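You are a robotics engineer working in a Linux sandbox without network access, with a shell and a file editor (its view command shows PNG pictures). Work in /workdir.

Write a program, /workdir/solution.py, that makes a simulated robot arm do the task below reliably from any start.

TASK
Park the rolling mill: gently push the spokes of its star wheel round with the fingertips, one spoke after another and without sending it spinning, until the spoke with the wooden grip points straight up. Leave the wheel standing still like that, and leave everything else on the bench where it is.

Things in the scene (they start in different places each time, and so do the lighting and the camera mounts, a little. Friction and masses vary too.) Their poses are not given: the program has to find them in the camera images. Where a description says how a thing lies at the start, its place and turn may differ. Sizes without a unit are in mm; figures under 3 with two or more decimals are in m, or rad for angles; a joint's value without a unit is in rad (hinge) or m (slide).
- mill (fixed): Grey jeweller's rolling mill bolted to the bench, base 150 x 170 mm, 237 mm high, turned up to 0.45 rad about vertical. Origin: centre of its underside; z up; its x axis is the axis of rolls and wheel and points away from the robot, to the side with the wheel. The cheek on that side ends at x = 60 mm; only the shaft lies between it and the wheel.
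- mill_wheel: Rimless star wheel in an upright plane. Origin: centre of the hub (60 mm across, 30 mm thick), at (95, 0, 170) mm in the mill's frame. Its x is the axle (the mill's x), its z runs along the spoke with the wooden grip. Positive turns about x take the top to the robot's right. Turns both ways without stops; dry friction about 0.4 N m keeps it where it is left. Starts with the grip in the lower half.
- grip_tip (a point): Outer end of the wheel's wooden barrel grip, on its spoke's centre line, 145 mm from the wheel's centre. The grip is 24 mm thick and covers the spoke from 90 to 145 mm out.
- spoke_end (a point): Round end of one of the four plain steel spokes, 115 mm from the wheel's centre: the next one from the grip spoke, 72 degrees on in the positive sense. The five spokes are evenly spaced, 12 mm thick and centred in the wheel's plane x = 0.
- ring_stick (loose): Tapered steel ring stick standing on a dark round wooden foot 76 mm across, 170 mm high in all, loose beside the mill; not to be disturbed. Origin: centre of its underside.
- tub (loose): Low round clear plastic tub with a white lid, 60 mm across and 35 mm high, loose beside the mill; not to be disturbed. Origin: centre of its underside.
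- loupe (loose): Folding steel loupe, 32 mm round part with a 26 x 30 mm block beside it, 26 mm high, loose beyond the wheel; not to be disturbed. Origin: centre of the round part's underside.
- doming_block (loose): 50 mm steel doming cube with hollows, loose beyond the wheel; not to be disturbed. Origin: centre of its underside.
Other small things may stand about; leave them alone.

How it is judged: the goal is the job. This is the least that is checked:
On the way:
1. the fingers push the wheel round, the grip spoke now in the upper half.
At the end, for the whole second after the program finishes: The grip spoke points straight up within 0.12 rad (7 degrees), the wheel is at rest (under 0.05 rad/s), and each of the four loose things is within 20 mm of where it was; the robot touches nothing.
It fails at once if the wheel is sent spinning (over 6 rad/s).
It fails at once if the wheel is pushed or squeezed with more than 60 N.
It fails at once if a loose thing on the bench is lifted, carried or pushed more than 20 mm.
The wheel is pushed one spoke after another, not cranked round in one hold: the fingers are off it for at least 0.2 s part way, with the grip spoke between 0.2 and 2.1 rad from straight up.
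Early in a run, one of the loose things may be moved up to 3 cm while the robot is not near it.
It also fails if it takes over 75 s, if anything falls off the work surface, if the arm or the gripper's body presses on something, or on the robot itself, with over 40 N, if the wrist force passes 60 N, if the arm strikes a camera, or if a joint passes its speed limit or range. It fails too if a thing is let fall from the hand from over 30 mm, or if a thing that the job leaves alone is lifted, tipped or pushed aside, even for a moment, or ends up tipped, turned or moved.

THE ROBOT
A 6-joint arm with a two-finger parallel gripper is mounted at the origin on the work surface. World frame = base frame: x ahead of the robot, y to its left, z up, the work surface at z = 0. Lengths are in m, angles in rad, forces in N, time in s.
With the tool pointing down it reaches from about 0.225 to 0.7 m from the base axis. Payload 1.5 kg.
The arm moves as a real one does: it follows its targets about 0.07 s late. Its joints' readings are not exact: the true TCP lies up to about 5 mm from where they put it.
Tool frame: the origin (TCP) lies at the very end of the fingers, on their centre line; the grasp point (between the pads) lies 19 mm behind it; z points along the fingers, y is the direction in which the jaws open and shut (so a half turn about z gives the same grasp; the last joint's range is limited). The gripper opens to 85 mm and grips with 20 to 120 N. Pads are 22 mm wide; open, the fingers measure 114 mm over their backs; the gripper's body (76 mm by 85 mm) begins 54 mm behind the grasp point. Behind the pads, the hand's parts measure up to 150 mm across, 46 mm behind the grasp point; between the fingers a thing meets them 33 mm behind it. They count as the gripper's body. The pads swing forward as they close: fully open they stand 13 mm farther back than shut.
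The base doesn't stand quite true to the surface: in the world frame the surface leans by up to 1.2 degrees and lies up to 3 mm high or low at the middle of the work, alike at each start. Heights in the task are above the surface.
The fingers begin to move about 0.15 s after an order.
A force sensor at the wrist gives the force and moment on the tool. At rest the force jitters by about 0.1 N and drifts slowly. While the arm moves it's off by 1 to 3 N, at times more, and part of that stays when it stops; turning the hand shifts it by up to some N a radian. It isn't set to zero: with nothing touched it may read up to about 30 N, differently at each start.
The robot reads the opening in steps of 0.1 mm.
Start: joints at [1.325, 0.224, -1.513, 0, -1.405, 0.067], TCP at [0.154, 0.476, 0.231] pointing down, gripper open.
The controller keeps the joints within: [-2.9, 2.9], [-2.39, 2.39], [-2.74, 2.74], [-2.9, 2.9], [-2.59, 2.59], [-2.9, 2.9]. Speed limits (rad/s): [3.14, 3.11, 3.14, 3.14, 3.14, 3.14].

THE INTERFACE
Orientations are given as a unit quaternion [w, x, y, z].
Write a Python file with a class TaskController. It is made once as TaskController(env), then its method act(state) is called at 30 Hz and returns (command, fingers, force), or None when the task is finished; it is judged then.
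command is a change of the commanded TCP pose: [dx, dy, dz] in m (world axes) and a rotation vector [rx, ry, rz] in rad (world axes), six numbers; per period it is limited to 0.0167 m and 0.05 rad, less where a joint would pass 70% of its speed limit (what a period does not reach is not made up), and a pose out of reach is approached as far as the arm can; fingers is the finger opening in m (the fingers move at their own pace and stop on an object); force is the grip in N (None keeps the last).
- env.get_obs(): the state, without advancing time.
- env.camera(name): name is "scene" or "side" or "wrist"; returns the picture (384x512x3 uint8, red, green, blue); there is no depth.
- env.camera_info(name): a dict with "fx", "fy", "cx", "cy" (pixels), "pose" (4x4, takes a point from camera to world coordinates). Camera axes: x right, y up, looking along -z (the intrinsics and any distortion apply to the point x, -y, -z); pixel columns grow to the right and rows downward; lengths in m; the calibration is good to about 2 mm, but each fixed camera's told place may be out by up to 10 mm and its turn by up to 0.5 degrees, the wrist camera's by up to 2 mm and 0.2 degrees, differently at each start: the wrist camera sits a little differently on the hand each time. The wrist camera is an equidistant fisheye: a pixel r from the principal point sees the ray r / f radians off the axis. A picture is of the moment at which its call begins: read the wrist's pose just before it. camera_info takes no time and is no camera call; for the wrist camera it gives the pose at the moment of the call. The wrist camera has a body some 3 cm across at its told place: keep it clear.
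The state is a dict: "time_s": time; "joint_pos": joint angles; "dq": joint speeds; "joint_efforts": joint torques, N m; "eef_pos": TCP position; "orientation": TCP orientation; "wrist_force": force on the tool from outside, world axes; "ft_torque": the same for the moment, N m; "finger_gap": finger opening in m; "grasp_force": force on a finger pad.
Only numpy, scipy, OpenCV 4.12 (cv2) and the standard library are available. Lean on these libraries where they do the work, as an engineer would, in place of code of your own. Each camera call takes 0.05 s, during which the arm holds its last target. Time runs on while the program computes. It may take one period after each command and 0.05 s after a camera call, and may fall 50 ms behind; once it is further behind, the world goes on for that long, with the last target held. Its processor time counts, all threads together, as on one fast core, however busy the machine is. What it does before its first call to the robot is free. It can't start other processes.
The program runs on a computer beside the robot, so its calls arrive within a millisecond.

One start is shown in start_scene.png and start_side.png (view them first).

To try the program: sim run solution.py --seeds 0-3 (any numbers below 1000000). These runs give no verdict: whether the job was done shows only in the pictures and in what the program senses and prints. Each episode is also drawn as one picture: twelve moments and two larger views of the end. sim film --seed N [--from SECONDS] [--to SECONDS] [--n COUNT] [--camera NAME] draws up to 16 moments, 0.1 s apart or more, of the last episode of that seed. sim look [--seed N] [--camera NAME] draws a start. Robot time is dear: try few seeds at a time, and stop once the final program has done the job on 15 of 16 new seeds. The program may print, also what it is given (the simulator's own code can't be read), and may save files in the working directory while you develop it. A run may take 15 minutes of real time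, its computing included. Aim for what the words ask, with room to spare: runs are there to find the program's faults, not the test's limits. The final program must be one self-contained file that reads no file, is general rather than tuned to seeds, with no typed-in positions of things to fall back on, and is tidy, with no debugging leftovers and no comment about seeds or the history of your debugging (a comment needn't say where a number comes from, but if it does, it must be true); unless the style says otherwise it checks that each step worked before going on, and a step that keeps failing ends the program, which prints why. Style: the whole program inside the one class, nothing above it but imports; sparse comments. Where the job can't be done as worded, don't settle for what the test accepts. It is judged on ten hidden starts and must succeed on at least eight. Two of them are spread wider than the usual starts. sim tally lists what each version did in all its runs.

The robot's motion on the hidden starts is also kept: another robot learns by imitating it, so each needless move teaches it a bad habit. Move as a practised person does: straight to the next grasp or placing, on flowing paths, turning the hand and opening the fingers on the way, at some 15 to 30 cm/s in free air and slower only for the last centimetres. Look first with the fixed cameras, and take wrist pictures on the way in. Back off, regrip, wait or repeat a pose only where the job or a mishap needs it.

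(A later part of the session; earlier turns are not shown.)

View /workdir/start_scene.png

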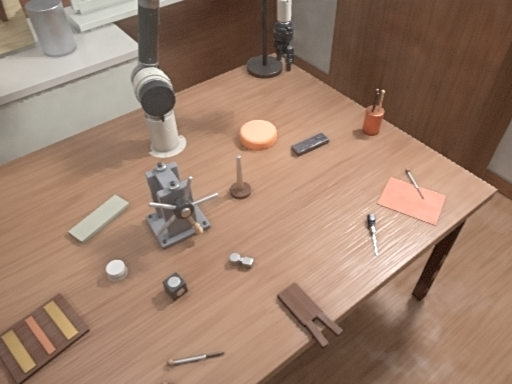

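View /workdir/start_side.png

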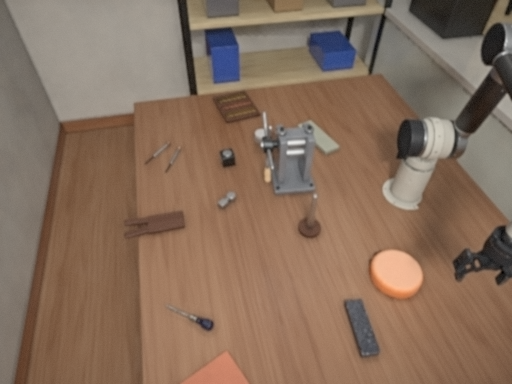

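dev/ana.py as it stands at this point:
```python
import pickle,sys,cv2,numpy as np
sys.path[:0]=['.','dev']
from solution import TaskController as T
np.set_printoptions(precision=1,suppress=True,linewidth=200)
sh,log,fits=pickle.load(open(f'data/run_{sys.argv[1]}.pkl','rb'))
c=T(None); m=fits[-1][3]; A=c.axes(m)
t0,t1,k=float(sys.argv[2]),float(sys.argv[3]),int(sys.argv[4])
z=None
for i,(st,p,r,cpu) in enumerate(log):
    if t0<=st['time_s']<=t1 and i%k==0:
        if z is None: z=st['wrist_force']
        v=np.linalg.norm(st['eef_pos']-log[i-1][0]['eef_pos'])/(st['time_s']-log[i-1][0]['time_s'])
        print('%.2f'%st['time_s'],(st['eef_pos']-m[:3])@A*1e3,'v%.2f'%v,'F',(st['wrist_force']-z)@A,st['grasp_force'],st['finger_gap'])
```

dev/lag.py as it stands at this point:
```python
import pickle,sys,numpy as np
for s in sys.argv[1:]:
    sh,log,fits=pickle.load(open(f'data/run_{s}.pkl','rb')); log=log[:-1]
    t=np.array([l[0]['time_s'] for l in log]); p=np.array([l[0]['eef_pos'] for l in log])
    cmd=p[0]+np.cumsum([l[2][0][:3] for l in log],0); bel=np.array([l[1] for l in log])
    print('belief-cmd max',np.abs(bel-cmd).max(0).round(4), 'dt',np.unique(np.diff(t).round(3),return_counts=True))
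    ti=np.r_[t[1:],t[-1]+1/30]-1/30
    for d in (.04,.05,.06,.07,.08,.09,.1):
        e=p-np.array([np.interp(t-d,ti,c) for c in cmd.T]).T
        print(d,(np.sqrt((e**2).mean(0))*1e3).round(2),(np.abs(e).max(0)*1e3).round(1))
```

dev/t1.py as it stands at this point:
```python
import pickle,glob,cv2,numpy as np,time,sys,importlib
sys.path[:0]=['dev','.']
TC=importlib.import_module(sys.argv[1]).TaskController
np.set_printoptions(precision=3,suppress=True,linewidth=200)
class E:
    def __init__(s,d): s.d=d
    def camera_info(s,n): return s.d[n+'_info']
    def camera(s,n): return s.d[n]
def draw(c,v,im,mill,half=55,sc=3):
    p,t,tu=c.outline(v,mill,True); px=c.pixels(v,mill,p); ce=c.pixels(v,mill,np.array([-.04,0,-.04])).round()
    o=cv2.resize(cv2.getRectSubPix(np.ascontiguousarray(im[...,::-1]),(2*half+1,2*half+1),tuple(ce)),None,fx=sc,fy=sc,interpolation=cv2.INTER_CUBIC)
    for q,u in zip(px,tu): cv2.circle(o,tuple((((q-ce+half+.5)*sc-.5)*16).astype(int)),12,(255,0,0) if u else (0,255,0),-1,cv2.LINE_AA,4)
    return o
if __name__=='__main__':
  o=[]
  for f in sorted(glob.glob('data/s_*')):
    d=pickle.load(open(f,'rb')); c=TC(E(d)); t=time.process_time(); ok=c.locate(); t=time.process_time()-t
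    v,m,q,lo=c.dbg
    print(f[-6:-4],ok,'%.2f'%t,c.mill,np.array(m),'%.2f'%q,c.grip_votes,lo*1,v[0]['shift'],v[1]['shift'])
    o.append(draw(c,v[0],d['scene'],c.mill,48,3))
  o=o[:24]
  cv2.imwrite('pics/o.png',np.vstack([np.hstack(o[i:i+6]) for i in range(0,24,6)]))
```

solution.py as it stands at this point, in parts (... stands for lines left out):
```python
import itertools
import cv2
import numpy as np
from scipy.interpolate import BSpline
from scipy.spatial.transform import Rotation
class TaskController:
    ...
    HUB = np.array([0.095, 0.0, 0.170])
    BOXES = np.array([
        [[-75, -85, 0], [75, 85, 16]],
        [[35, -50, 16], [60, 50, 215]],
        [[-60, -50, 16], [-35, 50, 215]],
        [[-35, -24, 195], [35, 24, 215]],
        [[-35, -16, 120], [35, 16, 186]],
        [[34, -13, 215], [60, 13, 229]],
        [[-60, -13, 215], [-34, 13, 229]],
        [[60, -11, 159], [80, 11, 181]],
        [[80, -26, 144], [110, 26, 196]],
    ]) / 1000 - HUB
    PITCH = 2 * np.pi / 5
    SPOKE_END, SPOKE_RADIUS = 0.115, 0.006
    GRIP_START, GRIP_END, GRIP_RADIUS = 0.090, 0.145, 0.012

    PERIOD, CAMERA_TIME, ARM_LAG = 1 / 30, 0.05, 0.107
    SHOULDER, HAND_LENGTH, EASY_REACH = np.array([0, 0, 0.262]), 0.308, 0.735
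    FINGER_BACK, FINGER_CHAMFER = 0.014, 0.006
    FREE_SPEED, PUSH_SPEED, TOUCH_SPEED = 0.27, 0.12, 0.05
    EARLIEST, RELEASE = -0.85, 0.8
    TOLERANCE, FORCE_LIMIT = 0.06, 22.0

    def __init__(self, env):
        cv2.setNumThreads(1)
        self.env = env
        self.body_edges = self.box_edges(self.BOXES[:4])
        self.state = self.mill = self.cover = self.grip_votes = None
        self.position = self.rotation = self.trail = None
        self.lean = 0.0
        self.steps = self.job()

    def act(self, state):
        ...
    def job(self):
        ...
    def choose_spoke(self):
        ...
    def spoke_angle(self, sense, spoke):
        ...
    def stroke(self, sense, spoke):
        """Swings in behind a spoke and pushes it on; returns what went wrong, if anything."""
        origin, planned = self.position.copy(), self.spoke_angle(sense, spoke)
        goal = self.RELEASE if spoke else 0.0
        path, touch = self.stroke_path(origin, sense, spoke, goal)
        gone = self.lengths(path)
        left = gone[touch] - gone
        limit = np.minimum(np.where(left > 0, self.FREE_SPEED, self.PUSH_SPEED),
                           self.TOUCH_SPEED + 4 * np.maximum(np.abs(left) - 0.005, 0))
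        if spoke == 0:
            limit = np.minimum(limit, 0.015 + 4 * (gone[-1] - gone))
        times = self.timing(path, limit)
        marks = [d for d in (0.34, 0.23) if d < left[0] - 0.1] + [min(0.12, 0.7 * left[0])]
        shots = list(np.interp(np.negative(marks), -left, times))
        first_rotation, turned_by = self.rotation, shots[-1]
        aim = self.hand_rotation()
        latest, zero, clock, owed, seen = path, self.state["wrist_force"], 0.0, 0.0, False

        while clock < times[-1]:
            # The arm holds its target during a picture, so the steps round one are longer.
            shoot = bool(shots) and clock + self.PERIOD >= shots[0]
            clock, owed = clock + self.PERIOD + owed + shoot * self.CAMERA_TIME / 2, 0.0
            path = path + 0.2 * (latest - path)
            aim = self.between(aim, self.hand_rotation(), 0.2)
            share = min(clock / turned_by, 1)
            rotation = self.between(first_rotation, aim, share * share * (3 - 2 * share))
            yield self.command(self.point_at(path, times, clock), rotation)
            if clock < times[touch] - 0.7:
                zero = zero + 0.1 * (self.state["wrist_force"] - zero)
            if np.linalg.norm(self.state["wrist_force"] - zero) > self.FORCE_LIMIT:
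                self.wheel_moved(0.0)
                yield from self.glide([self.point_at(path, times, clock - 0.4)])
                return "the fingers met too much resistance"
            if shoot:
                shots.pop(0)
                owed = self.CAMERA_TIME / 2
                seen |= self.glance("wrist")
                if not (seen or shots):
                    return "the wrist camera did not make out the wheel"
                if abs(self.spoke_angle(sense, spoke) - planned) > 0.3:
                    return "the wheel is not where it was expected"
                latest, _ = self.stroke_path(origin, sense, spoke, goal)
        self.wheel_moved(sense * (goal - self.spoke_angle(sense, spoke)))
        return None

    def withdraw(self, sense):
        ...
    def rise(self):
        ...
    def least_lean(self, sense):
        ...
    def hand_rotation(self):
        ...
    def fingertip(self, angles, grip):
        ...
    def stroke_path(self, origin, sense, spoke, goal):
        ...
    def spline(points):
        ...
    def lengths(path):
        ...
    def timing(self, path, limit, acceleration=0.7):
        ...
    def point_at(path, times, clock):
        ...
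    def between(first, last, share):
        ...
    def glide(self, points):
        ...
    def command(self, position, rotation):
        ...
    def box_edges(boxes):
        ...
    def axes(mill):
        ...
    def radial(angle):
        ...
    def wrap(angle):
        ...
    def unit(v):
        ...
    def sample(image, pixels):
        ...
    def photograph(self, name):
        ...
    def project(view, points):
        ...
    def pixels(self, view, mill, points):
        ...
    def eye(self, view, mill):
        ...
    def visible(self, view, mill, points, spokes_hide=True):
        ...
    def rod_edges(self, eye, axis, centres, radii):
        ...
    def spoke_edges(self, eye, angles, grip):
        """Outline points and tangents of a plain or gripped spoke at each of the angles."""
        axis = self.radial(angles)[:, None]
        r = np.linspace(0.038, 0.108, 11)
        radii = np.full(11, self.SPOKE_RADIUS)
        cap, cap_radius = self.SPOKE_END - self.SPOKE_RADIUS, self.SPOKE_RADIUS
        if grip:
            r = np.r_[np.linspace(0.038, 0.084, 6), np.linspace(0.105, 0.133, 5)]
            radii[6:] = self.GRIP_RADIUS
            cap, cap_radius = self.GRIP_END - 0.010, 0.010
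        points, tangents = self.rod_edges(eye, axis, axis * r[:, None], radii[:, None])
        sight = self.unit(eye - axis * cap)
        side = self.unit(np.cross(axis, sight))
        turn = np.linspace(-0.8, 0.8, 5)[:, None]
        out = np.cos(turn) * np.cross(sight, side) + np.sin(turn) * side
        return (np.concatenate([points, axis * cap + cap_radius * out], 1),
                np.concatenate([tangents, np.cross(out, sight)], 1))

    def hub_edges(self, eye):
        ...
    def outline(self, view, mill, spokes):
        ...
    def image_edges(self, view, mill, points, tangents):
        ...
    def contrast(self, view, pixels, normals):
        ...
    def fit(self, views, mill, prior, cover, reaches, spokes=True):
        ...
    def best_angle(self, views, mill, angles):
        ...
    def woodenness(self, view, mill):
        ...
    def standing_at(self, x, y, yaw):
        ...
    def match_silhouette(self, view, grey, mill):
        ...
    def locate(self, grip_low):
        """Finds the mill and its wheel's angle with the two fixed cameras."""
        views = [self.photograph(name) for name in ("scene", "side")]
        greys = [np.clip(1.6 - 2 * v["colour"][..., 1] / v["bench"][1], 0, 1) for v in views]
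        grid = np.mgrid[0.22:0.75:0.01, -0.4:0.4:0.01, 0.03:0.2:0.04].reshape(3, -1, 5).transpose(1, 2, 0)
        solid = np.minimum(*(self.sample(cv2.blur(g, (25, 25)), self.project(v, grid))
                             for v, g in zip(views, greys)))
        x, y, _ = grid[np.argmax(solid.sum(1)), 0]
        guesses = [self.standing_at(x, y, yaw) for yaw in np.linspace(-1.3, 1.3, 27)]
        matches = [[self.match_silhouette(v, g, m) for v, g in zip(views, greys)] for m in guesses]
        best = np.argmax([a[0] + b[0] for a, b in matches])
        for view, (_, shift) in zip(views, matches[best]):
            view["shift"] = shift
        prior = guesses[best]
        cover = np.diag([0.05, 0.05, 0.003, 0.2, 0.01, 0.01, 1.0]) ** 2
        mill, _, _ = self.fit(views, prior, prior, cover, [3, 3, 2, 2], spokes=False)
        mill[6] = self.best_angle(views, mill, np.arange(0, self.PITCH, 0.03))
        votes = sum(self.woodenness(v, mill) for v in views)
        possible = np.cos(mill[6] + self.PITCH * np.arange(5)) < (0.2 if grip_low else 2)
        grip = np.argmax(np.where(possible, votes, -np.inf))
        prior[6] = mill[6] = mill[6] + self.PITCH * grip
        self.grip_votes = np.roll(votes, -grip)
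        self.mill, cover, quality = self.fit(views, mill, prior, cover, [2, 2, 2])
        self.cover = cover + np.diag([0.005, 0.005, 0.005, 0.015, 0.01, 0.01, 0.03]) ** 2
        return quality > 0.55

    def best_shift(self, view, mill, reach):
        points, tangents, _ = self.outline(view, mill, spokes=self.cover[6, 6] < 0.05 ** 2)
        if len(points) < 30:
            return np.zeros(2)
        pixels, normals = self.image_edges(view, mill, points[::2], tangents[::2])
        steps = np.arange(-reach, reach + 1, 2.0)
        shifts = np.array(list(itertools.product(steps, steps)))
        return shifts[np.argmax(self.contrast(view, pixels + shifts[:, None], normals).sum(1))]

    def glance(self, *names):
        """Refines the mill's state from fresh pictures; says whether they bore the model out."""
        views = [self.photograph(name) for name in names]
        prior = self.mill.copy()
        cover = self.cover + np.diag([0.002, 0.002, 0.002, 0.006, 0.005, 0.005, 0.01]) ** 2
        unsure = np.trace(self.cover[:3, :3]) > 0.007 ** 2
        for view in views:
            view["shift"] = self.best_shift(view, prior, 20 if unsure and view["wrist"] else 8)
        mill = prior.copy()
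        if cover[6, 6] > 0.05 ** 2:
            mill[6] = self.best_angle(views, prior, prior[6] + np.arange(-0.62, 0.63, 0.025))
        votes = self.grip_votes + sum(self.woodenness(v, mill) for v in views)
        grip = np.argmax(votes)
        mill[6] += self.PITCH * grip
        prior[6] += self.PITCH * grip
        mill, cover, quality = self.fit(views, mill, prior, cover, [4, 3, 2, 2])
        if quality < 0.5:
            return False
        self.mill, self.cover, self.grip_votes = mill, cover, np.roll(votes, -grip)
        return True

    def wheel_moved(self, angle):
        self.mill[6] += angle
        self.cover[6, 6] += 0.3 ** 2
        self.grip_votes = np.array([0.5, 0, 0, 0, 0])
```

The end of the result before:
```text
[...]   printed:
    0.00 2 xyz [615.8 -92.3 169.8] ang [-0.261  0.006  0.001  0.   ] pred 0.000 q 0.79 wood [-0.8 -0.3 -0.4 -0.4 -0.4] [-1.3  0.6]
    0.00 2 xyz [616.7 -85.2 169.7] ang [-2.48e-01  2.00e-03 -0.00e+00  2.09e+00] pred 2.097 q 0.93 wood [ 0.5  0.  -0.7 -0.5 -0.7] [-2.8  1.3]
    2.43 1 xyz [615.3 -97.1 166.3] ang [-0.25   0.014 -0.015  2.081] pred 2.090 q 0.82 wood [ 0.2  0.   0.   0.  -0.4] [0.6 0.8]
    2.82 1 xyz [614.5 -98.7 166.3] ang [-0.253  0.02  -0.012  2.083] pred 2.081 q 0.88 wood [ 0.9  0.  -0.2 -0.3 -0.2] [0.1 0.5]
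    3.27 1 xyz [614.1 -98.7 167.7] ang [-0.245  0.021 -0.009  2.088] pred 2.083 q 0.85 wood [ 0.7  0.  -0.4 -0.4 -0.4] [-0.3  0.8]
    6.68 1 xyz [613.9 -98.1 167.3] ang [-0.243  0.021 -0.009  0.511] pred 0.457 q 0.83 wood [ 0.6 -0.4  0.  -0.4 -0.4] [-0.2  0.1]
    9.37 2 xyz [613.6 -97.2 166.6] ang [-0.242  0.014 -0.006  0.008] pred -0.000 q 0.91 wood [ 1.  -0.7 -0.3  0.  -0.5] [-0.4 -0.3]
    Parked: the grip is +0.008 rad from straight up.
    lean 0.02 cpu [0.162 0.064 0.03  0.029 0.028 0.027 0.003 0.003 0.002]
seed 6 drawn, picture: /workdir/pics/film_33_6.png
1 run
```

```bash
cd /workdir; cat > dev/ov.py <<'E'
import pickle,sys,cv2,numpy as np
sys.path[:0]=['.','dev']
from solution import TaskController as T
rows=[]
for s in sys.argv[1:]:
    sh,log,fits=pickle.load(open(f'data/run_{s}.pkl','rb')); c=T(None); r=[]
    for t,n,shifts,m in fits[2:]:
        for (name,info,im),sf in zip(sh[n-len(shifts):n],shifts):
            if name!='wrist': continue
            v=dict(info,wrist=True,shift=sf); p,_,tu=c.outline(v,m,True); o=np.ascontiguousarray(im[...,::-1])
            for q,u in zip(c.pixels(v,m,p),tu): cv2.circle(o,tuple((q*16).astype(int)),10,(255,0,0) if u else (0,255,0),-1,cv2.LINE_AA,4)
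            cv2.putText(o,'%s t%.1f n%d/%d'%(s,t,tu.sum(),len(tu)),(5,20),0,.6,(0,255,255)); r.append(o[:320])
    r=(r+[r[0]*0]*6)[:6]; rows+=[np.hstack(r[:3]),np.hstack(r[3:])]
cv2.imwrite('pics/o.png',np.vstack(rows))
E
python3 dev/ov.py 0 14; python3 dev/ana.py 0 0 10 4
```

View /workdir/pics/o.png

```text
0.00 [-757.2  101.    58.8] v-0.08 F [0. 0. 0.] 0.0 0.085407
0.23 [-755.7  101.1   61. ] v0.05 F [-0.7 -0.1 -0.2] 0.0 0.085407
0.37 [-745.9   97.5   65.4] v0.13 F [-1.6  0.6  0.1] 0.0 0.071001
0.50 [-722.5   90.3   73.9] v0.23 F [-0.5  0.3  0.1] 0.0 0.051597
0.63 [-690.5   81.    85. ] v0.27 F [-0.4  0.5 -0.3] 0.0 0.030869999999999998
0.77 [-657.1   71.2   94.4] v0.27 F [-0.1 -0.6  1.1] 0.0 0.009701999999999999
0.90 [-623.5   61.3  101.9] v0.27 F [ 1.  -0.1 -0.1] 0.0 0.0
1.03 [-589.8   51.4  108.2] v0.27 F [1.2 1.1 0.8] 0.0 0.0
1.17 [-555.8   41.4  113.6] v0.27 F [ 2.2  0.9 -0.3] 0.0 0.0
1.30 [-521.7   31.4  118.1] v0.27 F [ 1.9 -0.  -0. ] 0.0 0.0
1.43 [-487.5   21.4  121.8] v0.27 F [3.6 0.3 0. ] 0.0 0.0
1.57 [-453.2   10.9  124.9] v0.27 F [3.1 0.2 0.3] 0.0 0.0
1.70 [-419.1   -0.5  127.3] v0.27 F [4.  0.3 0.3] 0.0 0.0
1.83 [-385.3  -12.   128.6] v0.27 F [4.4 0.3 0.3] 0.0 0.0
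1.97 [-351.8  -23.6  129.6] v0.26 F [ 5.8 -0.4  0.3] 0.0 0.0
2.10 [-317.5  -32.9  131.3] v0.27 F [ 5.2 -0.8  1.1] 0.0 0.0
2.23 [-283.2  -42.3  132.3] v0.27 F [ 5.3 -0.8  0.8] 0.0 0.0
2.42 [-235.3  -55.5  133.4] v0.27 F [ 5.7 -0.8  0.6] 0.0 0.0
2.55 [-197.6  -67.7  132.6] v0.33 F [ 6.5 -2.2  0.6] 0.0 0.0
2.68 [-159.8  -79.7  131.6] v0.29 F [ 6.3 -2.5  0. ] 0.0 0.0
2.87 [-111.9  -93.9  131.7] v0.22 F [ 5.1 -2.5  0.6] 0.0 0.0
3.00 [ -74.2 -105.7  132.8] v0.29 F [ 7.1 -4.2  1.2] 0.0 0.0
3.13 [ -39.9 -115.5  131.3] v0.25 F [ 7.  -3.2  0.9] 0.0 0.0
3.32 [ -11.9 -123.3  121.9] v0.13 F [ 7.4 -3.4  1.4] 0.0 0.0
3.45 [   1.2 -123.2  106.2] v0.17 F [ 6.9 -3.1  2.8] 0.0 0.0
3.58 [   4.9 -123.3   74.9] v0.26 F [ 6.9 -3.2  0.3] 0.0 0.0
3.72 [   4.4 -122.7   48.9] v0.15 F [ 6.5 -3.9 -0.1] 0.0 0.0
3.85 [   4.1 -116.3   38.1] v0.08 F [ 7.2 -3.   0.8] 0.0 0.0
3.98 [   3.7 -106.5   38.1] v0.09 F [ 6.2 -2.8  0.6] 0.0 0.0
4.12 [   4.1 -101.2   45.6] v0.05 F [ 7.1 -5.9 -1.6] 1.3158879429101944 -0.0
4.25 [  3.9 -97.6  50.4] v0.05 F [ 8.1 -6.1 -1.9] 1.4540281891822815 -0.0
4.38 [  3.8 -91.3  56.9] v0.08 F [ 7.4 -6.6 -2.6] 1.495479829609394 -0.0
4.52 [  3.7 -79.9  66.6] v0.13 F [ 7.4 -6.3 -2.6] 1.5440399944782257 -0.0
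4.65 [  3.7 -65.9  75.4] v0.12 F [ 7.8 -6.1 -2.8] 1.6075639799237251 -0.0
4.78 [  3.7 -51.7  81.9] v0.12 F [ 7.6 -6.9 -2.8] 1.7043348401784897 -0.0
4.92 [  3.6 -36.7  86.3] v0.12 F [ 7.9 -6.6 -2.6] 1.906968578696251 -0.0
5.05 [  3.7 -21.2  88.5] v0.12 F [ 8.2 -7.7 -3.3] 2.2253289073705673 -0.0
5.18 [ 3.7 -5.3 88.3] v0.12 F [ 7.3 -8.9 -0.9] 2.474943771958351 -0.0
5.32 [ 3.8 10.5 85.6] v0.12 F [ 6.3 -8.2  1. ] 2.6317571103572845 -0.0
5.45 [ 3.7 25.4 80.2] v0.12 F [ 6.6 -7.6  4.1] 2.6743103563785553 -0.0
5.58 [ 3.5 38.6 72.7] v0.12 F [ 8.4 -6.2  6.7] 2.764291428029537 -0.0
5.72 [ 3.  47.  65.6] v0.05 F [ 8.9 -4.5  5.6] 2.2239605337381363 -0.0
5.85 [ 3.3 48.  65.5] v0.01 F [ 6.9 -5.6  1.1] 1.0463310778141022 -0.0
5.98 [ 1.5 44.9 73. ] v0.13 F [ 6.3 -2.  -0. ] 0.0 0.0
6.12 [ 2.  34.5 99.6] v0.25 F [ 6.2 -2.5  0.6] 0.0 0.0
6.25 [  2.6  16.3 130.5] v0.27 F [ 6.2 -3.3  1.6] 0.0 0.0
6.38 [  4.3  -6.2 154.2] v0.23 F [ 6.7 -3.   2. ] 0.0 0.0
6.52 [  3.2 -34.5 160.7] v0.25 F [ 5.9 -3.7  0.7] 0.0 0.0
6.70 [  2.5 -80.2 158.1] v0.17 F [ 6.9 -1.7  2.3] 0.0 0.0
6.83 [   3.3 -102.2  148.4] v0.16 F [ 6.7 -3.9  1.4] 0.0 0.0
6.97 [   4.  -111.1  129.6] v0.19 F [ 6.5 -3.5  1.7] 0.0 0.0
7.10 [   3.1 -113.   103.3] v0.16 F [ 6.3 -2.8  0.1] 0.0 0.0
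7.23 [   4.2 -110.9   91.4] v0.07 F [ 6.3 -3.1  0.3] 0.0 0.0
7.37 [   2.8 -102.1   85.2] v0.09 F [ 6.1 -3.  -0.1] 0.0 0.0
7.50 [  3.6 -92.   89.3] v0.07 F [ 6.4 -2.8  1.1] 0.0 0.0
7.63 [  3.6 -86.6  93.5] v0.05 F [ 6.8 -3.8 -0.7] 1.0651774343568832 -0.0
7.77 [  3.5 -81.2  96.7] v0.06 F [ 7.  -6.  -0.9] 1.3700770333525725 -0.0
7.90 [  3.6 -69.7 102.2] v0.12 F [ 6.6 -6.1 -0.3] 1.576490281149745 -0.0
8.03 [  3.7 -53.6 107.9] v0.13 F [ 5.9 -7.   2.1] 1.986063038930297 -0.0
8.17 [  3.9 -41.1 110.6] v0.08 F [ 5.3 -7.2  5.3] 2.055526887997985 -0.0
8.30 [  3.8 -34.5 111. ] v0.04 F [ 7.2 -6.5  4.7] 1.8349650409072638 -0.0
8.43 [  3.6 -30.7 111.1] v0.02 F [ 7.6 -6.8  4.4] 1.73631202429533 -0.0
8.57 [  3.6 -28.7 111.2] v0.01 F [ 7.9 -5.9  4. ] 1.6294513083994389 -0.0
8.70 [  3.3 -29.5 110.9] v0.02 F [ 6.7 -1.8  0.9] 0.0 -0.0
8.83 [  2.7 -44.3 114. ] v0.16 F [ 6.5 -2.6 -0.8] 0.0 0.0
8.97 [  1.3 -64.3 131.1] v0.19 F [ 6.5 -4.6  1.1] 0.0 0.0
9.10 [  2.5 -72.9 150.7] v0.13 F [ 6.3 -3.6  1.6] 0.0 0.0
9.23 [  3.2 -74.3 157.4] v0.01 F [ 6.5 -3.1  1.3] 0.0 0.0
```

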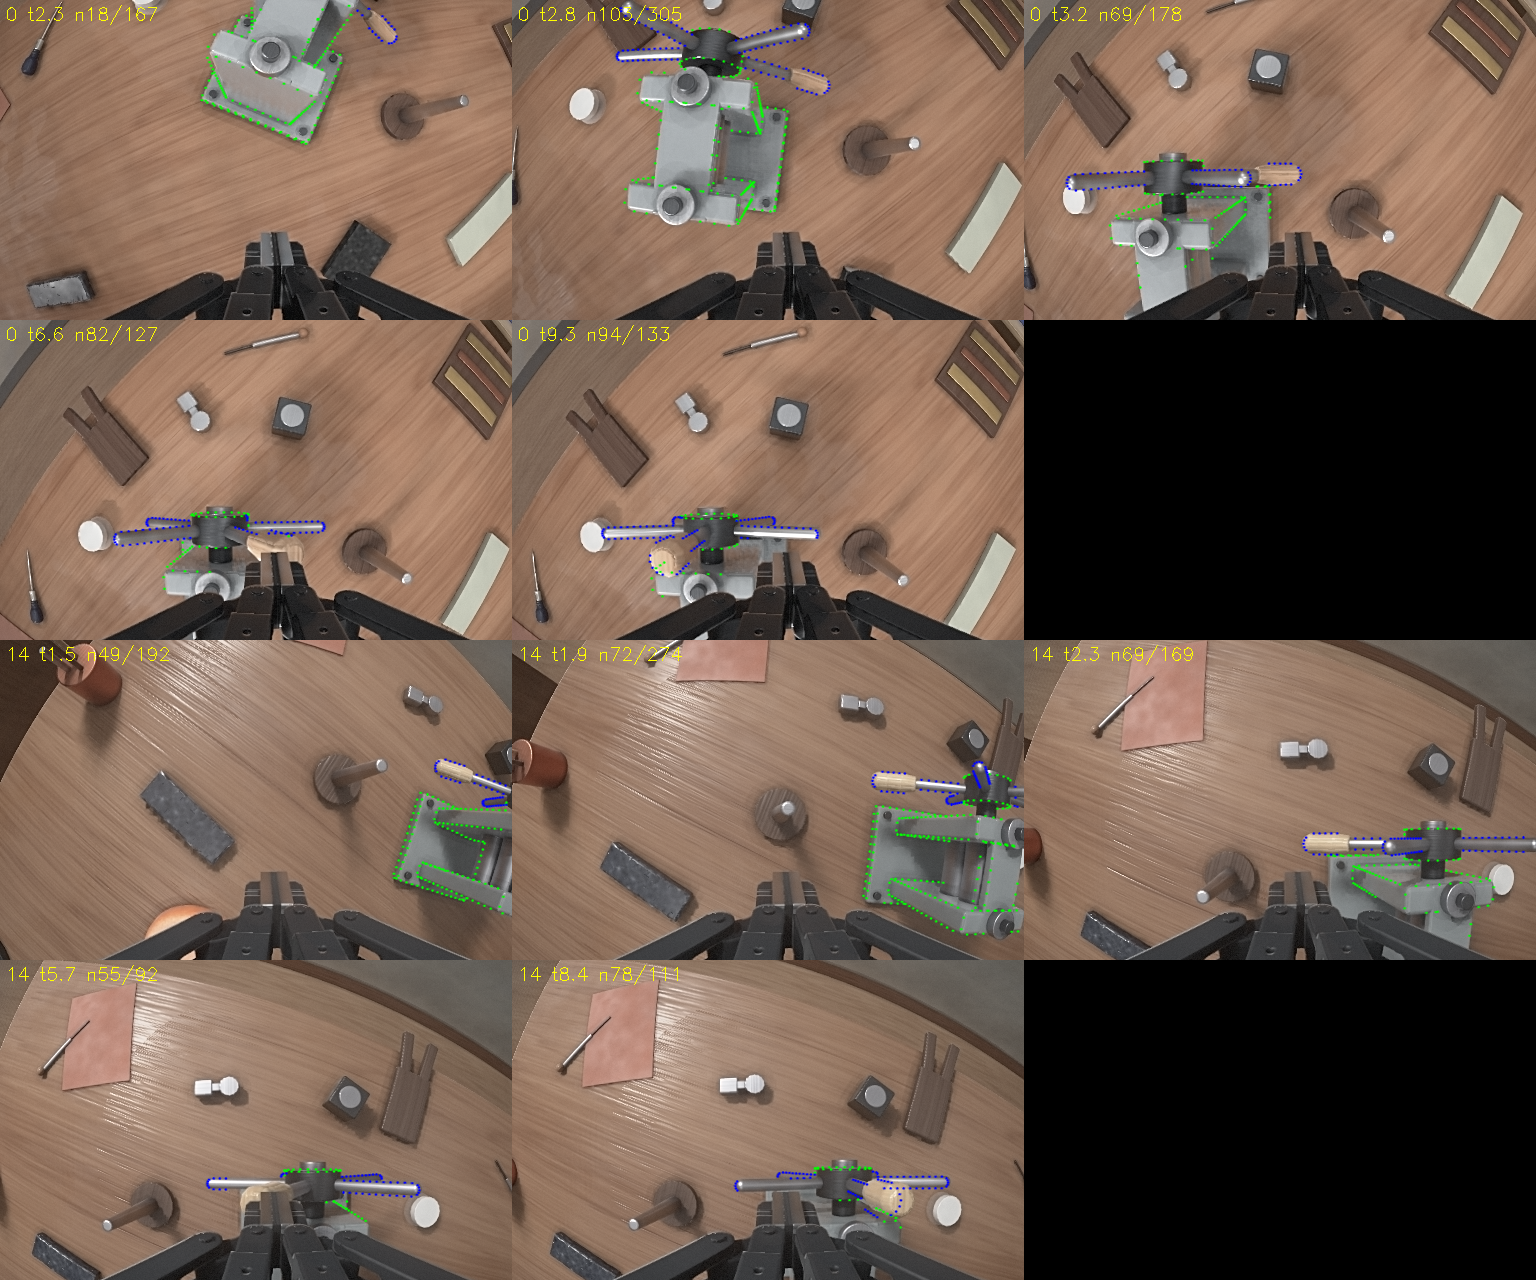

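```bash
cd /workdir; cat > dev/fin.py <<'E'
import pickle,sys,cv2,numpy as np
sys.path[:0]=['.','dev']
from solution import TaskController as T
from t1 import draw
class E:
    def __init__(s,sh): s.sh=sh
    def camera_info(s,n): return s.sh[1]
    def camera(s,n): return s.sh[2]
o=[]
for s in sys.argv[1:]:
    sh,log,fits=pickle.load(open(f'data/run_{s}.pkl','rb')); m=fits[-1][3]; res=[];ims=[]
    for shot,sf in zip(sh[-2:],fits[-1][2]):
        c=T(E(shot)); v=c.photograph(shot[0]); v['shift']=sf
        cov=np.diag([.003,.003,.003,.01,.005,.005,.3])**2; m0=m.copy(); m0[6]=c.best_angle([v],m,np.arange(-.3,.3,.01))
        r,cv,q=c.fit([v],m0,m0,cov,[3,2,2,2]); res.append('%s %.3f q%.2f'%(shot[0],c.wrap(r[6]),q))
        ims.append(cv2.resize(draw(c,v,shot[2],r,110 if v['wrist'] else 65,4),(400,400),interpolation=cv2.INTER_AREA))
    print(s,'joint %.3f'%T.wrap(m[6]),res); o.append(np.vstack(ims))
o=(o+[o[0]*0]*4)[:4*((len(o)+3)//4)]
cv2.imwrite('pics/o.png',np.vstack([np.hstack(o[i:i+4]) for i in range(0,len(o),4)]))
E
python3 dev/fin.py 0 6 14 1; python3 - <<'E'
import pickle,cv2,numpy as np,sys
sys.path.insert(0,'.')
from solution import TaskController as T
o=[]
for s,k in((14,3),(14,4),(6,3)):
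    sh,log,fits=pickle.load(open(f'data/run_{s}.pkl','rb')); c=T(None); t,n,sf,m=fits[k]; v=dict(sh[n-1][1],wrist=True,shift=sf[0])
    ax=c.radial(np.array(m[6])); side=c.unit(np.cross(ax,c.eye(v,m)))
    Y,R=np.mgrid[-.02:.02:.0001,.08:.16:.0001]
    r=T.sample(sh[n-1][2],c.pixels(v,m,R[...,None]*ax+Y[...,None]*side))[...,::-1].copy()
    for x in (100,650): cv2.line(r,(x,0),(x,400),(0,255,0))
    for y in (80,320): cv2.line(r,(0,y),(800,y),(0,255,0))
    o.append(r)
cv2.imwrite('pics/z.png',np.vstack(o))
E
```

View /workdir/pics/o.png

View /workdir/pics/z.png

```text
Traceback (most recent call last):
  File "/workdir/dev/fin.py", line 4, in <module>
    from t1 import draw
  File "/workdir/dev/t1.py", line 3, in <module>
    TC=importlib.import_module(sys.argv[1]).TaskController
       ~~~~~~~~~~~~~~~~~~~~~~~^^^^^^^^^^^^^
ModuleNotFoundError: No module named '0'
```

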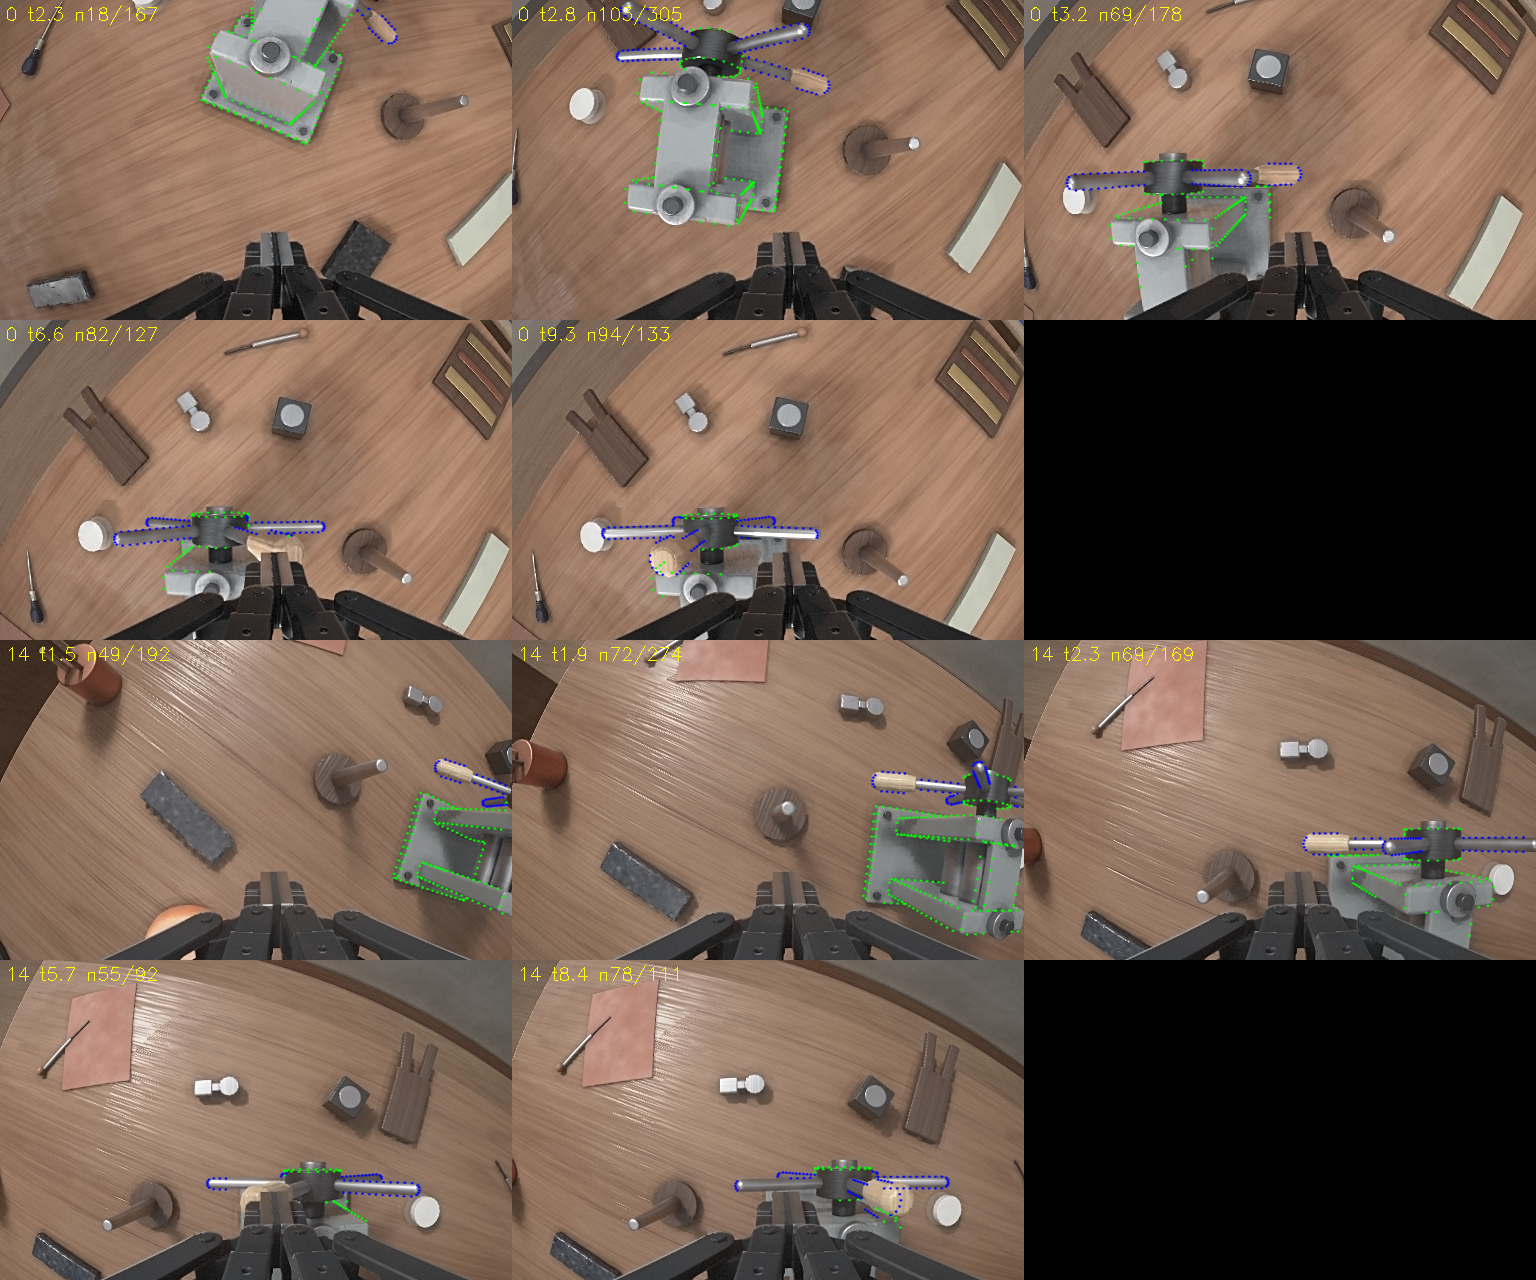

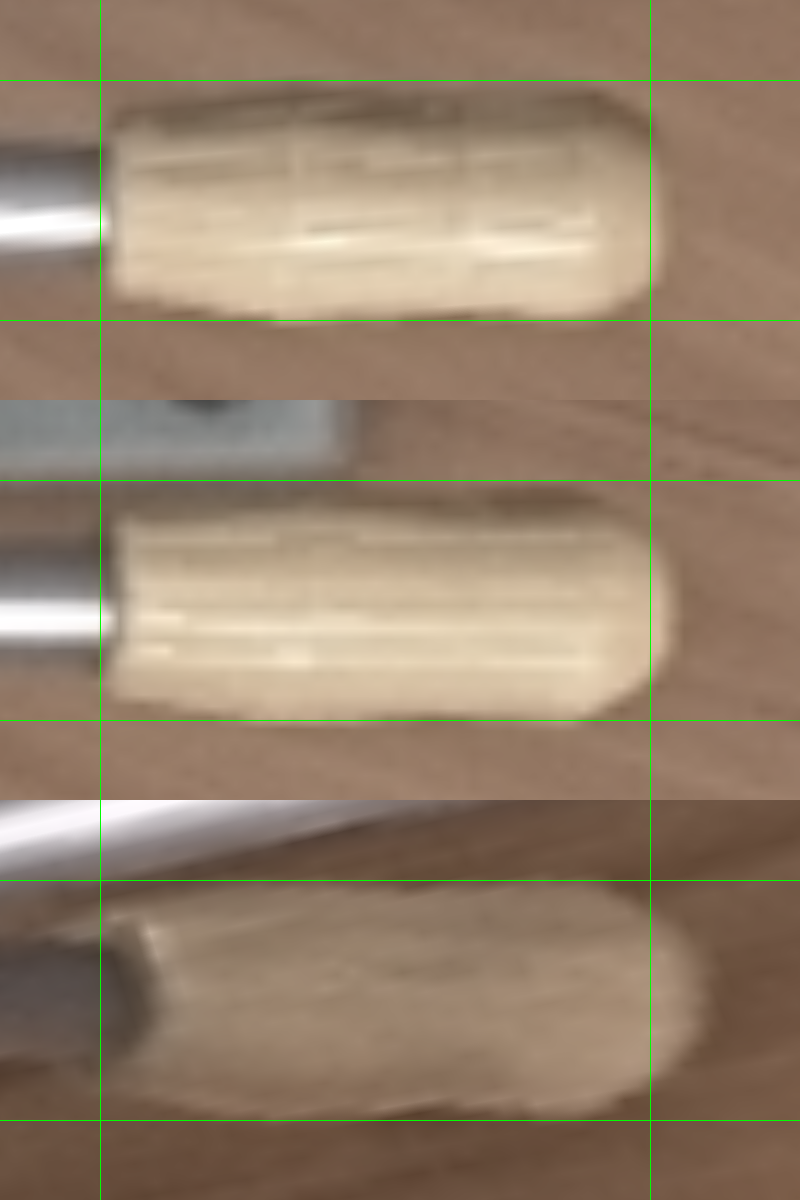

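```bash
cd /workdir; python3 - <<'E'
s=open('solution.py').read()
def rep(a,b):
    global s
    assert s.count(a)==1,a
    s=s.replace(a,b)
rep('''        cap, cap_radius = self.SPOKE_END - self.SPOKE_RADIUS, self.SPOKE_RADIUS
''','')
rep('''            cap, cap_radius = self.GRIP_END - 0.010, 0.010
''','''        cap = (self.GRIP_END if grip else self.SPOKE_END) - self.SPOKE_RADIUS
''')
rep('''        return (np.concatenate([points, axis * cap + cap_radius * out], 1),
                np.concatenate([tangents, np.cross(out, sight)], 1))''','''        blunt = (radii[-1] - self.SPOKE_RADIUS) * (out * axis).sum(2, keepdims=True)
        return (np.concatenate([points, axis * (cap - blunt) + radii[-1] * out], 1),
                np.concatenate([tangents, np.cross(out, sight)], 1))''')
rep("    GRIP_START, GRIP_END, GRIP_RADIUS = 0.090, 0.145, 0.012","    GRIP_END, GRIP_RADIUS = 0.145, 0.012")
rep("= 0.014, 0.006","= 0.013, 0.006")
rep("marks = [d for d in (0.34, 0.23) if d < left[0] - 0.1] + [min(0.12, 0.7 * left[0])]","marks = [0.26, 0.15] if left[0] > 0.35 else [0.58 * left[0]]")
rep("20 if unsure","26 if unsure")
open('solution.py','w').write(s)
E
sed -i "s/^TC=.*/from solution import TaskController as TC/; s/c.locate()/c.locate(True)/" dev/t1.py
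cat > dev/basin.py <<'E'
import pickle,sys,numpy as np,time
sys.path[:0]=['.','dev']
from solution import TaskController as T
np.set_printoptions(precision=2,suppress=True,linewidth=200)
class E:
    def __init__(s,sh): s.sh=sh
    def camera_info(s,n): return s.sh[1]
    def camera(s,n): return s.sh[2]
class U(T):
    def fit(s,*a,**k):
        r=super().fit(*a,**k); s.r=r; return r
rng=np.random.default_rng(0)
for s in sys.argv[1:]:
    sh,log,fits=pickle.load(open(f'data/run_{s}.pkl','rb'))
    for t,n,sf,m in fits[2:-1]:
        first=t<3.6; good=[];bad=[];errs=[];cpu=0
        for k in range(20):
            c=U(E(sh[n-1])); c.grip_votes=np.array([.8,0,0,0,0]); d=c.unit(rng.normal(size=3)*[1,1,.3])
            if first: c.mill=m+np.r_[d*.024,rng.normal(size=4)*[.02,.01,.01,.03]]; c.cover=np.diag([.009,.009,.006,.015,.01,.01,.03])**2
            else: c.mill=m+np.r_[d*.003,rng.normal(size=4)*[.005,.005,.005,.1]]; c.cover=np.diag([.002,.002,.002,.005,.005,.005,.3])**2
            t0=time.process_time(); ok=c.glance('wrist'); cpu=max(cpu,time.process_time()-t0)
            e=np.r_[(c.r[0][:3]-m[:3])@c.axes(m)*1e3,c.wrap(c.r[0][6]-m[6])]; errs.append(np.abs(e))
            (good if np.abs(e[:3]).max()<5 and abs(e[3])<.08 else bad).append(c.r[2])
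        print(s,'t%.1f'%t,'good',len(good),'minq %.2f'%min(good+[9]),'bad q',np.array(bad),'med',np.median(errs,0),'max',np.max(errs,0),'cpu %.3f'%cpu)
E
export OMP_NUM_THREADS=1; python3 dev/basin.py 0 6 14 1; python3 dev/fin.py 0 6 14 1
```

View /workdir/pics/o.png

```text
0 t2.3 good 10 minq 0.30 bad q [0.5  0.5  0.46 0.1  0.5  0.3  0.3  0.5  0.28 0.37] med [3.68 1.36 3.36 0.02] max [ 7.46 10.02 13.69  0.05] cpu 0.035
0 t2.8 good 14 minq 0.65 bad q [0.49 0.81 0.59 0.35 0.78 0.84] med [1.07 1.09 2.92 0.01] max [ 5.39 29.62  8.01  0.06] cpu 0.043
0 t3.2 good 13 minq 0.53 bad q [0.79 0.84 0.84 0.67 0.61 0.79 0.78] med [1.1  2.71 3.29 0.03] max [ 4.43  5.04 13.78  0.06] cpu 0.037
0 t6.6 good 20 minq 0.83 bad q [] med [0.57 0.55 0.74 0.  ] max [1.66 0.98 2.23 0.02] cpu 0.032
6 t2.4 good 10 minq 0.50 bad q [0.64 0.76 0.55 0.42 0.56 0.69 0.41 0.4  0.63 0.58] med [0.76 4.02 1.93 0.03] max [1.85 7.55 7.74 0.07] cpu 0.044
6 t2.8 good 9 minq 0.60 bad q [0.86 0.64 0.67 0.42 0.58 0.69 0.75 0.88 0.48 0.76 0.7 ] med [1.65 1.76 3.5  0.02] max [ 2.97  9.92 13.93  0.09] cpu 0.045
6 t3.3 good 12 minq 0.57 bad q [0.51 0.82 0.82 0.54 0.84 0.52 0.65 0.77] med [1.65 2.52 3.03 0.03] max [ 6.12  5.91 15.19  0.06] cpu 0.042
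6 t6.7 good 20 minq 0.74 bad q [] med [0.43 0.38 0.81 0.  ] max [1.12 2.01 2.04 0.05] cpu 0.037
14 t1.5 good 16 minq 0.68 bad q [0.83 0.66 0.83 0.83] med [0.46 2.27 2.71 0.01] max [2.19 4.77 8.82 0.02] cpu 0.044
14 t1.9 good 11 minq 0.61 bad q [0.61 0.66 0.79 0.55 0.75 0.48 0.64 0.79 0.47] med [1.84 2.03 3.2  0.01] max [ 4.61  7.97 15.36  0.05] cpu 0.047
14 t2.3 good 15 minq 0.70 bad q [0.48 0.7  0.57 0.72 0.83] med [1.   2.96 3.05 0.03] max [10.84  6.63  5.04  0.07] cpu 0.040
14 t5.7 good 20 minq 0.81 bad q [] med [1.02 0.64 0.85 0.01] max [1.47 1.69 2.6  0.03] cpu 0.036
1 t1.5 good 10 minq 0.60 bad q [0.6  0.6  0.63 0.84 0.58 0.69 0.58 0.65 0.75 0.71] med [1.79 3.77 2.37 0.02] max [ 6.75  8.03 10.46  0.06] cpu 0.041
1 t1.9 good 13 minq 0.50 bad q [0.63 0.78 0.76 0.52 0.57 0.84 0.72] med [2.29 2.58 3.74 0.02] max [ 4.32  6.21 12.17  0.09] cpu 0.042
1 t2.3 good 13 minq 0.56 bad q [0.78 0.74 0.63 0.72 0.77 0.64 0.69] med [1.07 1.2  3.08 0.02] max [ 2.77 10.39 18.62  0.07] cpu 0.039
1 t4.6 good 20 minq 0.78 bad q [] med [0.42 0.61 0.41 0.  ] max [0.68 1.01 1.6  0.01] cpu 0.035
1 t7.5 good 20 minq 0.83 bad q [] med [0.28 0.54 0.79 0.01] max [0.89 1.35 1.46 0.02] cpu 0.033
0 joint 0.012 ['wrist 0.194 q0.57', 'scene 0.024 q0.75']
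6 joint 0.008 ['wrist 0.021 q0.87', 'scene 0.004 q0.90']
14 joint -0.028 ['wrist 0.014 q0.83', 'scene -0.022 q0.76']
1 joint -0.050 ['wrist -0.041 q0.87', 'scene -0.043 q0.81']
```

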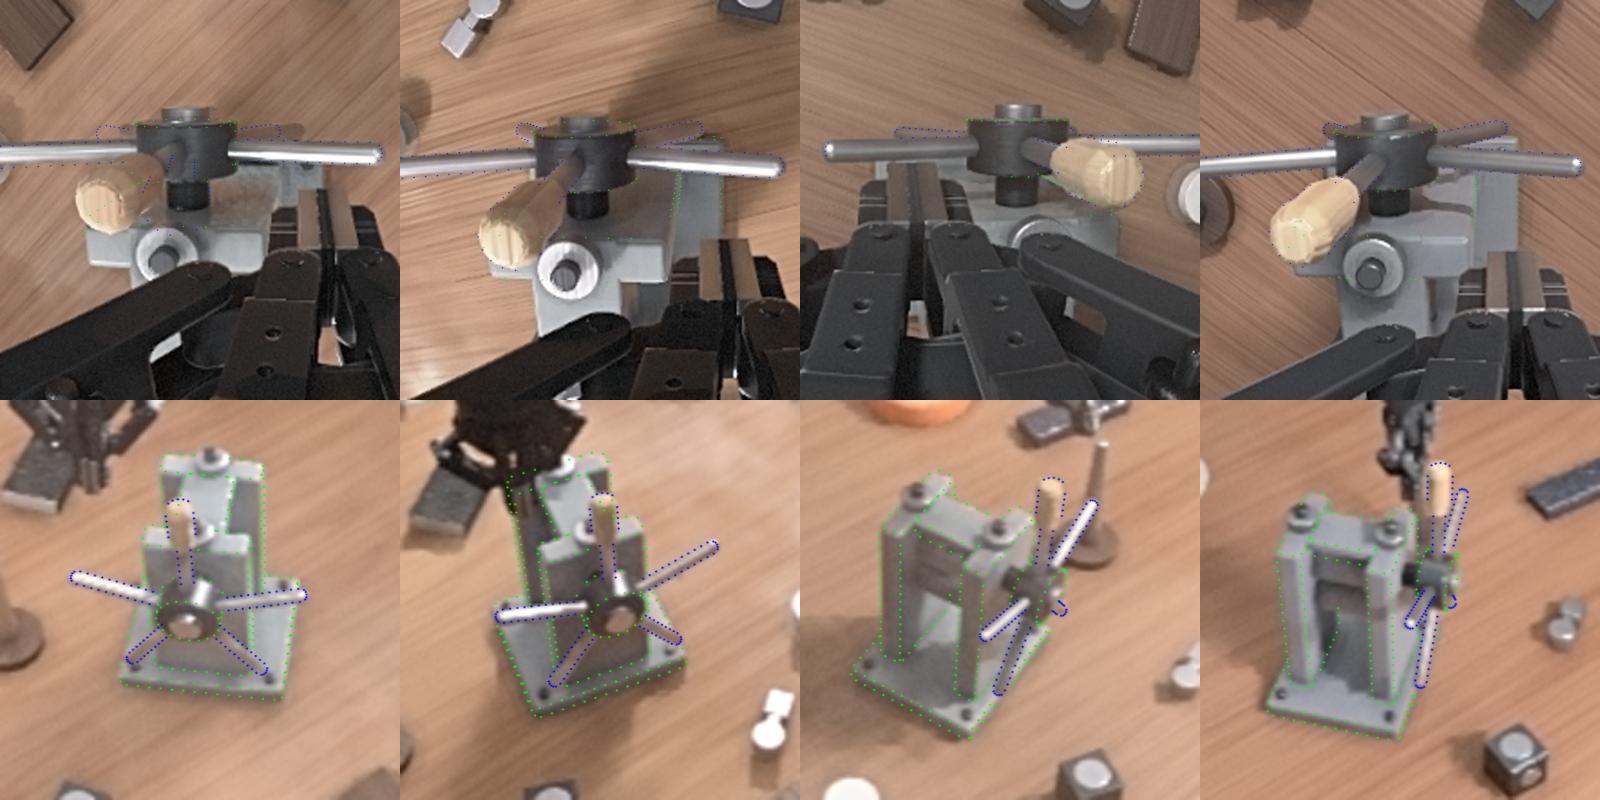

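```bash
cd /workdir; python3 - <<'E'
s=open('solution.py').read()
def rep(a,b):
    global s
    assert s.count(a)==1,a
    s=s.replace(a,b)
rep('''        marks = [0.26, 0.15] if left[0] > 0.35 else [0.58 * left[0]]
        shots = list(np.interp(np.negative(marks), -left, times))
        first_rotation, turned_by = self.rotation, shots[-1]
''','''        marks = [0.26, 0.15] if left[0] > 0.35 else [0.55 * left[0]]
        shots = [(time, "wrist") for time in np.interp(np.negative(marks), -left, times)]
        if self.angle_unsure():
            shots.insert(0, (0.1, "scene"))
        first_rotation, turned_by = self.rotation, shots[-1][0]
''')
rep("clock + self.PERIOD >= shots[0]","clock + self.PERIOD >= shots[0][0]")
rep('''                shots.pop(0)
                owed = self.CAMERA_TIME / 2
                seen |= self.glance("wrist")
''','''                owed = self.CAMERA_TIME / 2
                seen |= self.glance(shots.pop(0)[1])
''')
rep("the wrist camera did not make out the wheel","the wheel was not made out on the way in")
i=s.index("    def best_shift"); j=s.index("    def wheel_moved")
s=s[:i]+'''    def best_shift(self, view, reach):
        """The picture shift at which the model's edges match best."""
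        points, tangents, _ = self.outline(view, self.mill, spokes=not self.angle_unsure())
        if len(points) < 30:
            return np.zeros(2)
        some = slice(None, None, 1 + len(points) // 160)
        pixels, normals = self.image_edges(view, self.mill, points[some], tangents[some])
        steps = np.linspace(-reach, reach, 21)
        shifts = np.array(list(itertools.product(steps, steps)))
        return shifts[np.argmax(self.contrast(view, pixels + shifts[:, None], normals).sum(1))]

    def glance(self, *names):
        """Refines the mill's state from fresh pictures; says whether they bore the model out."""
        views = [self.photograph(name) for name in names]
        rough = "wrist" in names and self.close_looks < 2
        drift = np.array([0.002, 0.002, 0.002, 0.006, 0.005, 0.005, 0.01]) * (2 if rough else 1)
        mill, prior, cover = self.mill.copy(), self.mill.copy(), self.cover + np.diag(drift ** 2)
        for view in views:
            view["shift"] = self.best_shift(view, 25 if rough and view["wrist"] else 10)
        if self.angle_unsure():
            mill[6] = self.best_angle(views, prior, prior[6] + np.arange(-0.62, 0.63, 0.025))
        votes = self.grip_votes + sum(self.woodenness(v, mill) for v in views)
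        grip = np.argmax(votes)
        mill[6] += self.PITCH * grip
        prior[6] += self.PITCH * grip
        reaches = [8, 7, 6, 5, 4, 3, 2, 2] if rough else [3, 3, 2, 2]
        mill, cover, quality = self.fit(views, mill, prior, cover, reaches)
        if quality < 0.55:
            return False
        self.mill, self.cover, self.grip_votes = mill, cover, np.roll(votes, -grip)
        self.close_looks += "wrist" in names
        return True

    def angle_unsure(self):
        return self.cover[6, 6] > 0.1 ** 2

'''+s[j:]
rep("        self.lean = 0.0\n","        self.lean, self.close_looks = 0.0, 0\n")
rep("        return quality > 0.55\n","        self.close_looks = 0\n        return quality > 0.55\n")
open('solution.py','w').write(s)
s=open('dev/basin.py').read()
s=s.replace("else: c.mill","else: c.close_looks=2; c.mill").replace("c.glance('wrist')","c.glance(sh[n-1][0])").replace("print(s,","print(s,sh[n-1][0],")
open('dev/basin.py','w').write(s)
E
export OMP_NUM_THREADS=1; python3 dev/basin.py 0 6 14 1
```

```text
0 wrist t2.3 good 18 minq 0.50 bad q [0.5 0.5] med [1.58 0.56 2.37 0.01] max [3.23 2.99 5.48 0.04] cpu 0.047
0 wrist t2.8 good 18 minq 0.88 bad q [0.51 0.35] med [0.32 0.47 0.52 0.01] max [ 4.06 30.03  5.41  0.06] cpu 0.050
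0 wrist t3.2 good 18 minq 0.82 bad q [0.81 0.85] med [0.73 2.2  2.05 0.03] max [1.6  4.02 8.43 0.06] cpu 0.045
0 wrist t6.6 good 18 minq 0.80 bad q [0.57 0.63] med [0.79 0.55 0.76 0.01] max [3.55 0.89 2.42 0.35] cpu 0.030
6 wrist t2.4 good 19 minq 0.32 bad q [0.54] med [0.31 2.76 1.83 0.01] max [1.25 4.22 4.95 0.08] cpu 0.041
6 wrist t2.8 good 19 minq 0.65 bad q [0.67] med [0.71 0.96 1.77 0.02] max [2.47 6.5  4.97 0.05] cpu 0.040
6 wrist t3.3 good 17 minq 0.65 bad q [0.83 0.83 0.64] med [0.87 1.96 2.32 0.02] max [2.64 8.78 8.49 0.09] cpu 0.039
6 wrist t6.7 good 20 minq 0.81 bad q [] med [0.41 0.44 0.7  0.  ] max [1.11 1.06 1.54 0.02] cpu 0.031
14 wrist t1.5 good 18 minq 0.83 bad q [0.83 0.41] med [0.52 1.31 1.83 0.01] max [ 1.74 27.62  9.99  0.01] cpu 0.040
14 wrist t1.9 good 17 minq 0.55 bad q [0.63 0.64 0.65] med [0.72 0.87 1.44 0.01] max [ 1.23  2.59 11.31  0.05] cpu 0.046
14 wrist t2.3 good 19 minq 0.79 bad q [0.82] med [0.68 1.3  2.45 0.02] max [1.28 5.11 4.33 0.05] cpu 0.046
14 wrist t5.7 good 20 minq 0.82 bad q [] med [1.09 0.63 0.29 0.01] max [1.46 1.72 2.01 0.02] cpu 0.029
1 wrist t1.5 good 17 minq 0.60 bad q [0.83 0.77 0.83] med [1.29 3.82 2.67 0.03] max [3.01 6.71 4.73 0.06] cpu 0.046
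1 wrist t1.9 good 19 minq 0.65 bad q [0.66] med [0.69 2.24 1.88 0.01] max [ 4.05  3.28 12.4   0.06] cpu 0.046
1 wrist t2.3 good 15 minq 0.63 bad q [0.66 0.64 0.7  0.85 0.69] med [0.69 0.47 2.74 0.01] max [ 1.73  8.47 13.16  0.07] cpu 0.042
1 wrist t4.6 good 20 minq 0.79 bad q [] med [0.43 0.74 0.8  0.  ] max [1.11 1.22 2.08 0.01] cpu 0.033
1 wrist t7.5 good 20 minq 0.83 bad q [] med [0.32 0.44 0.73 0.01] max [0.94 1.17 1.59 0.02] cpu 0.033
```

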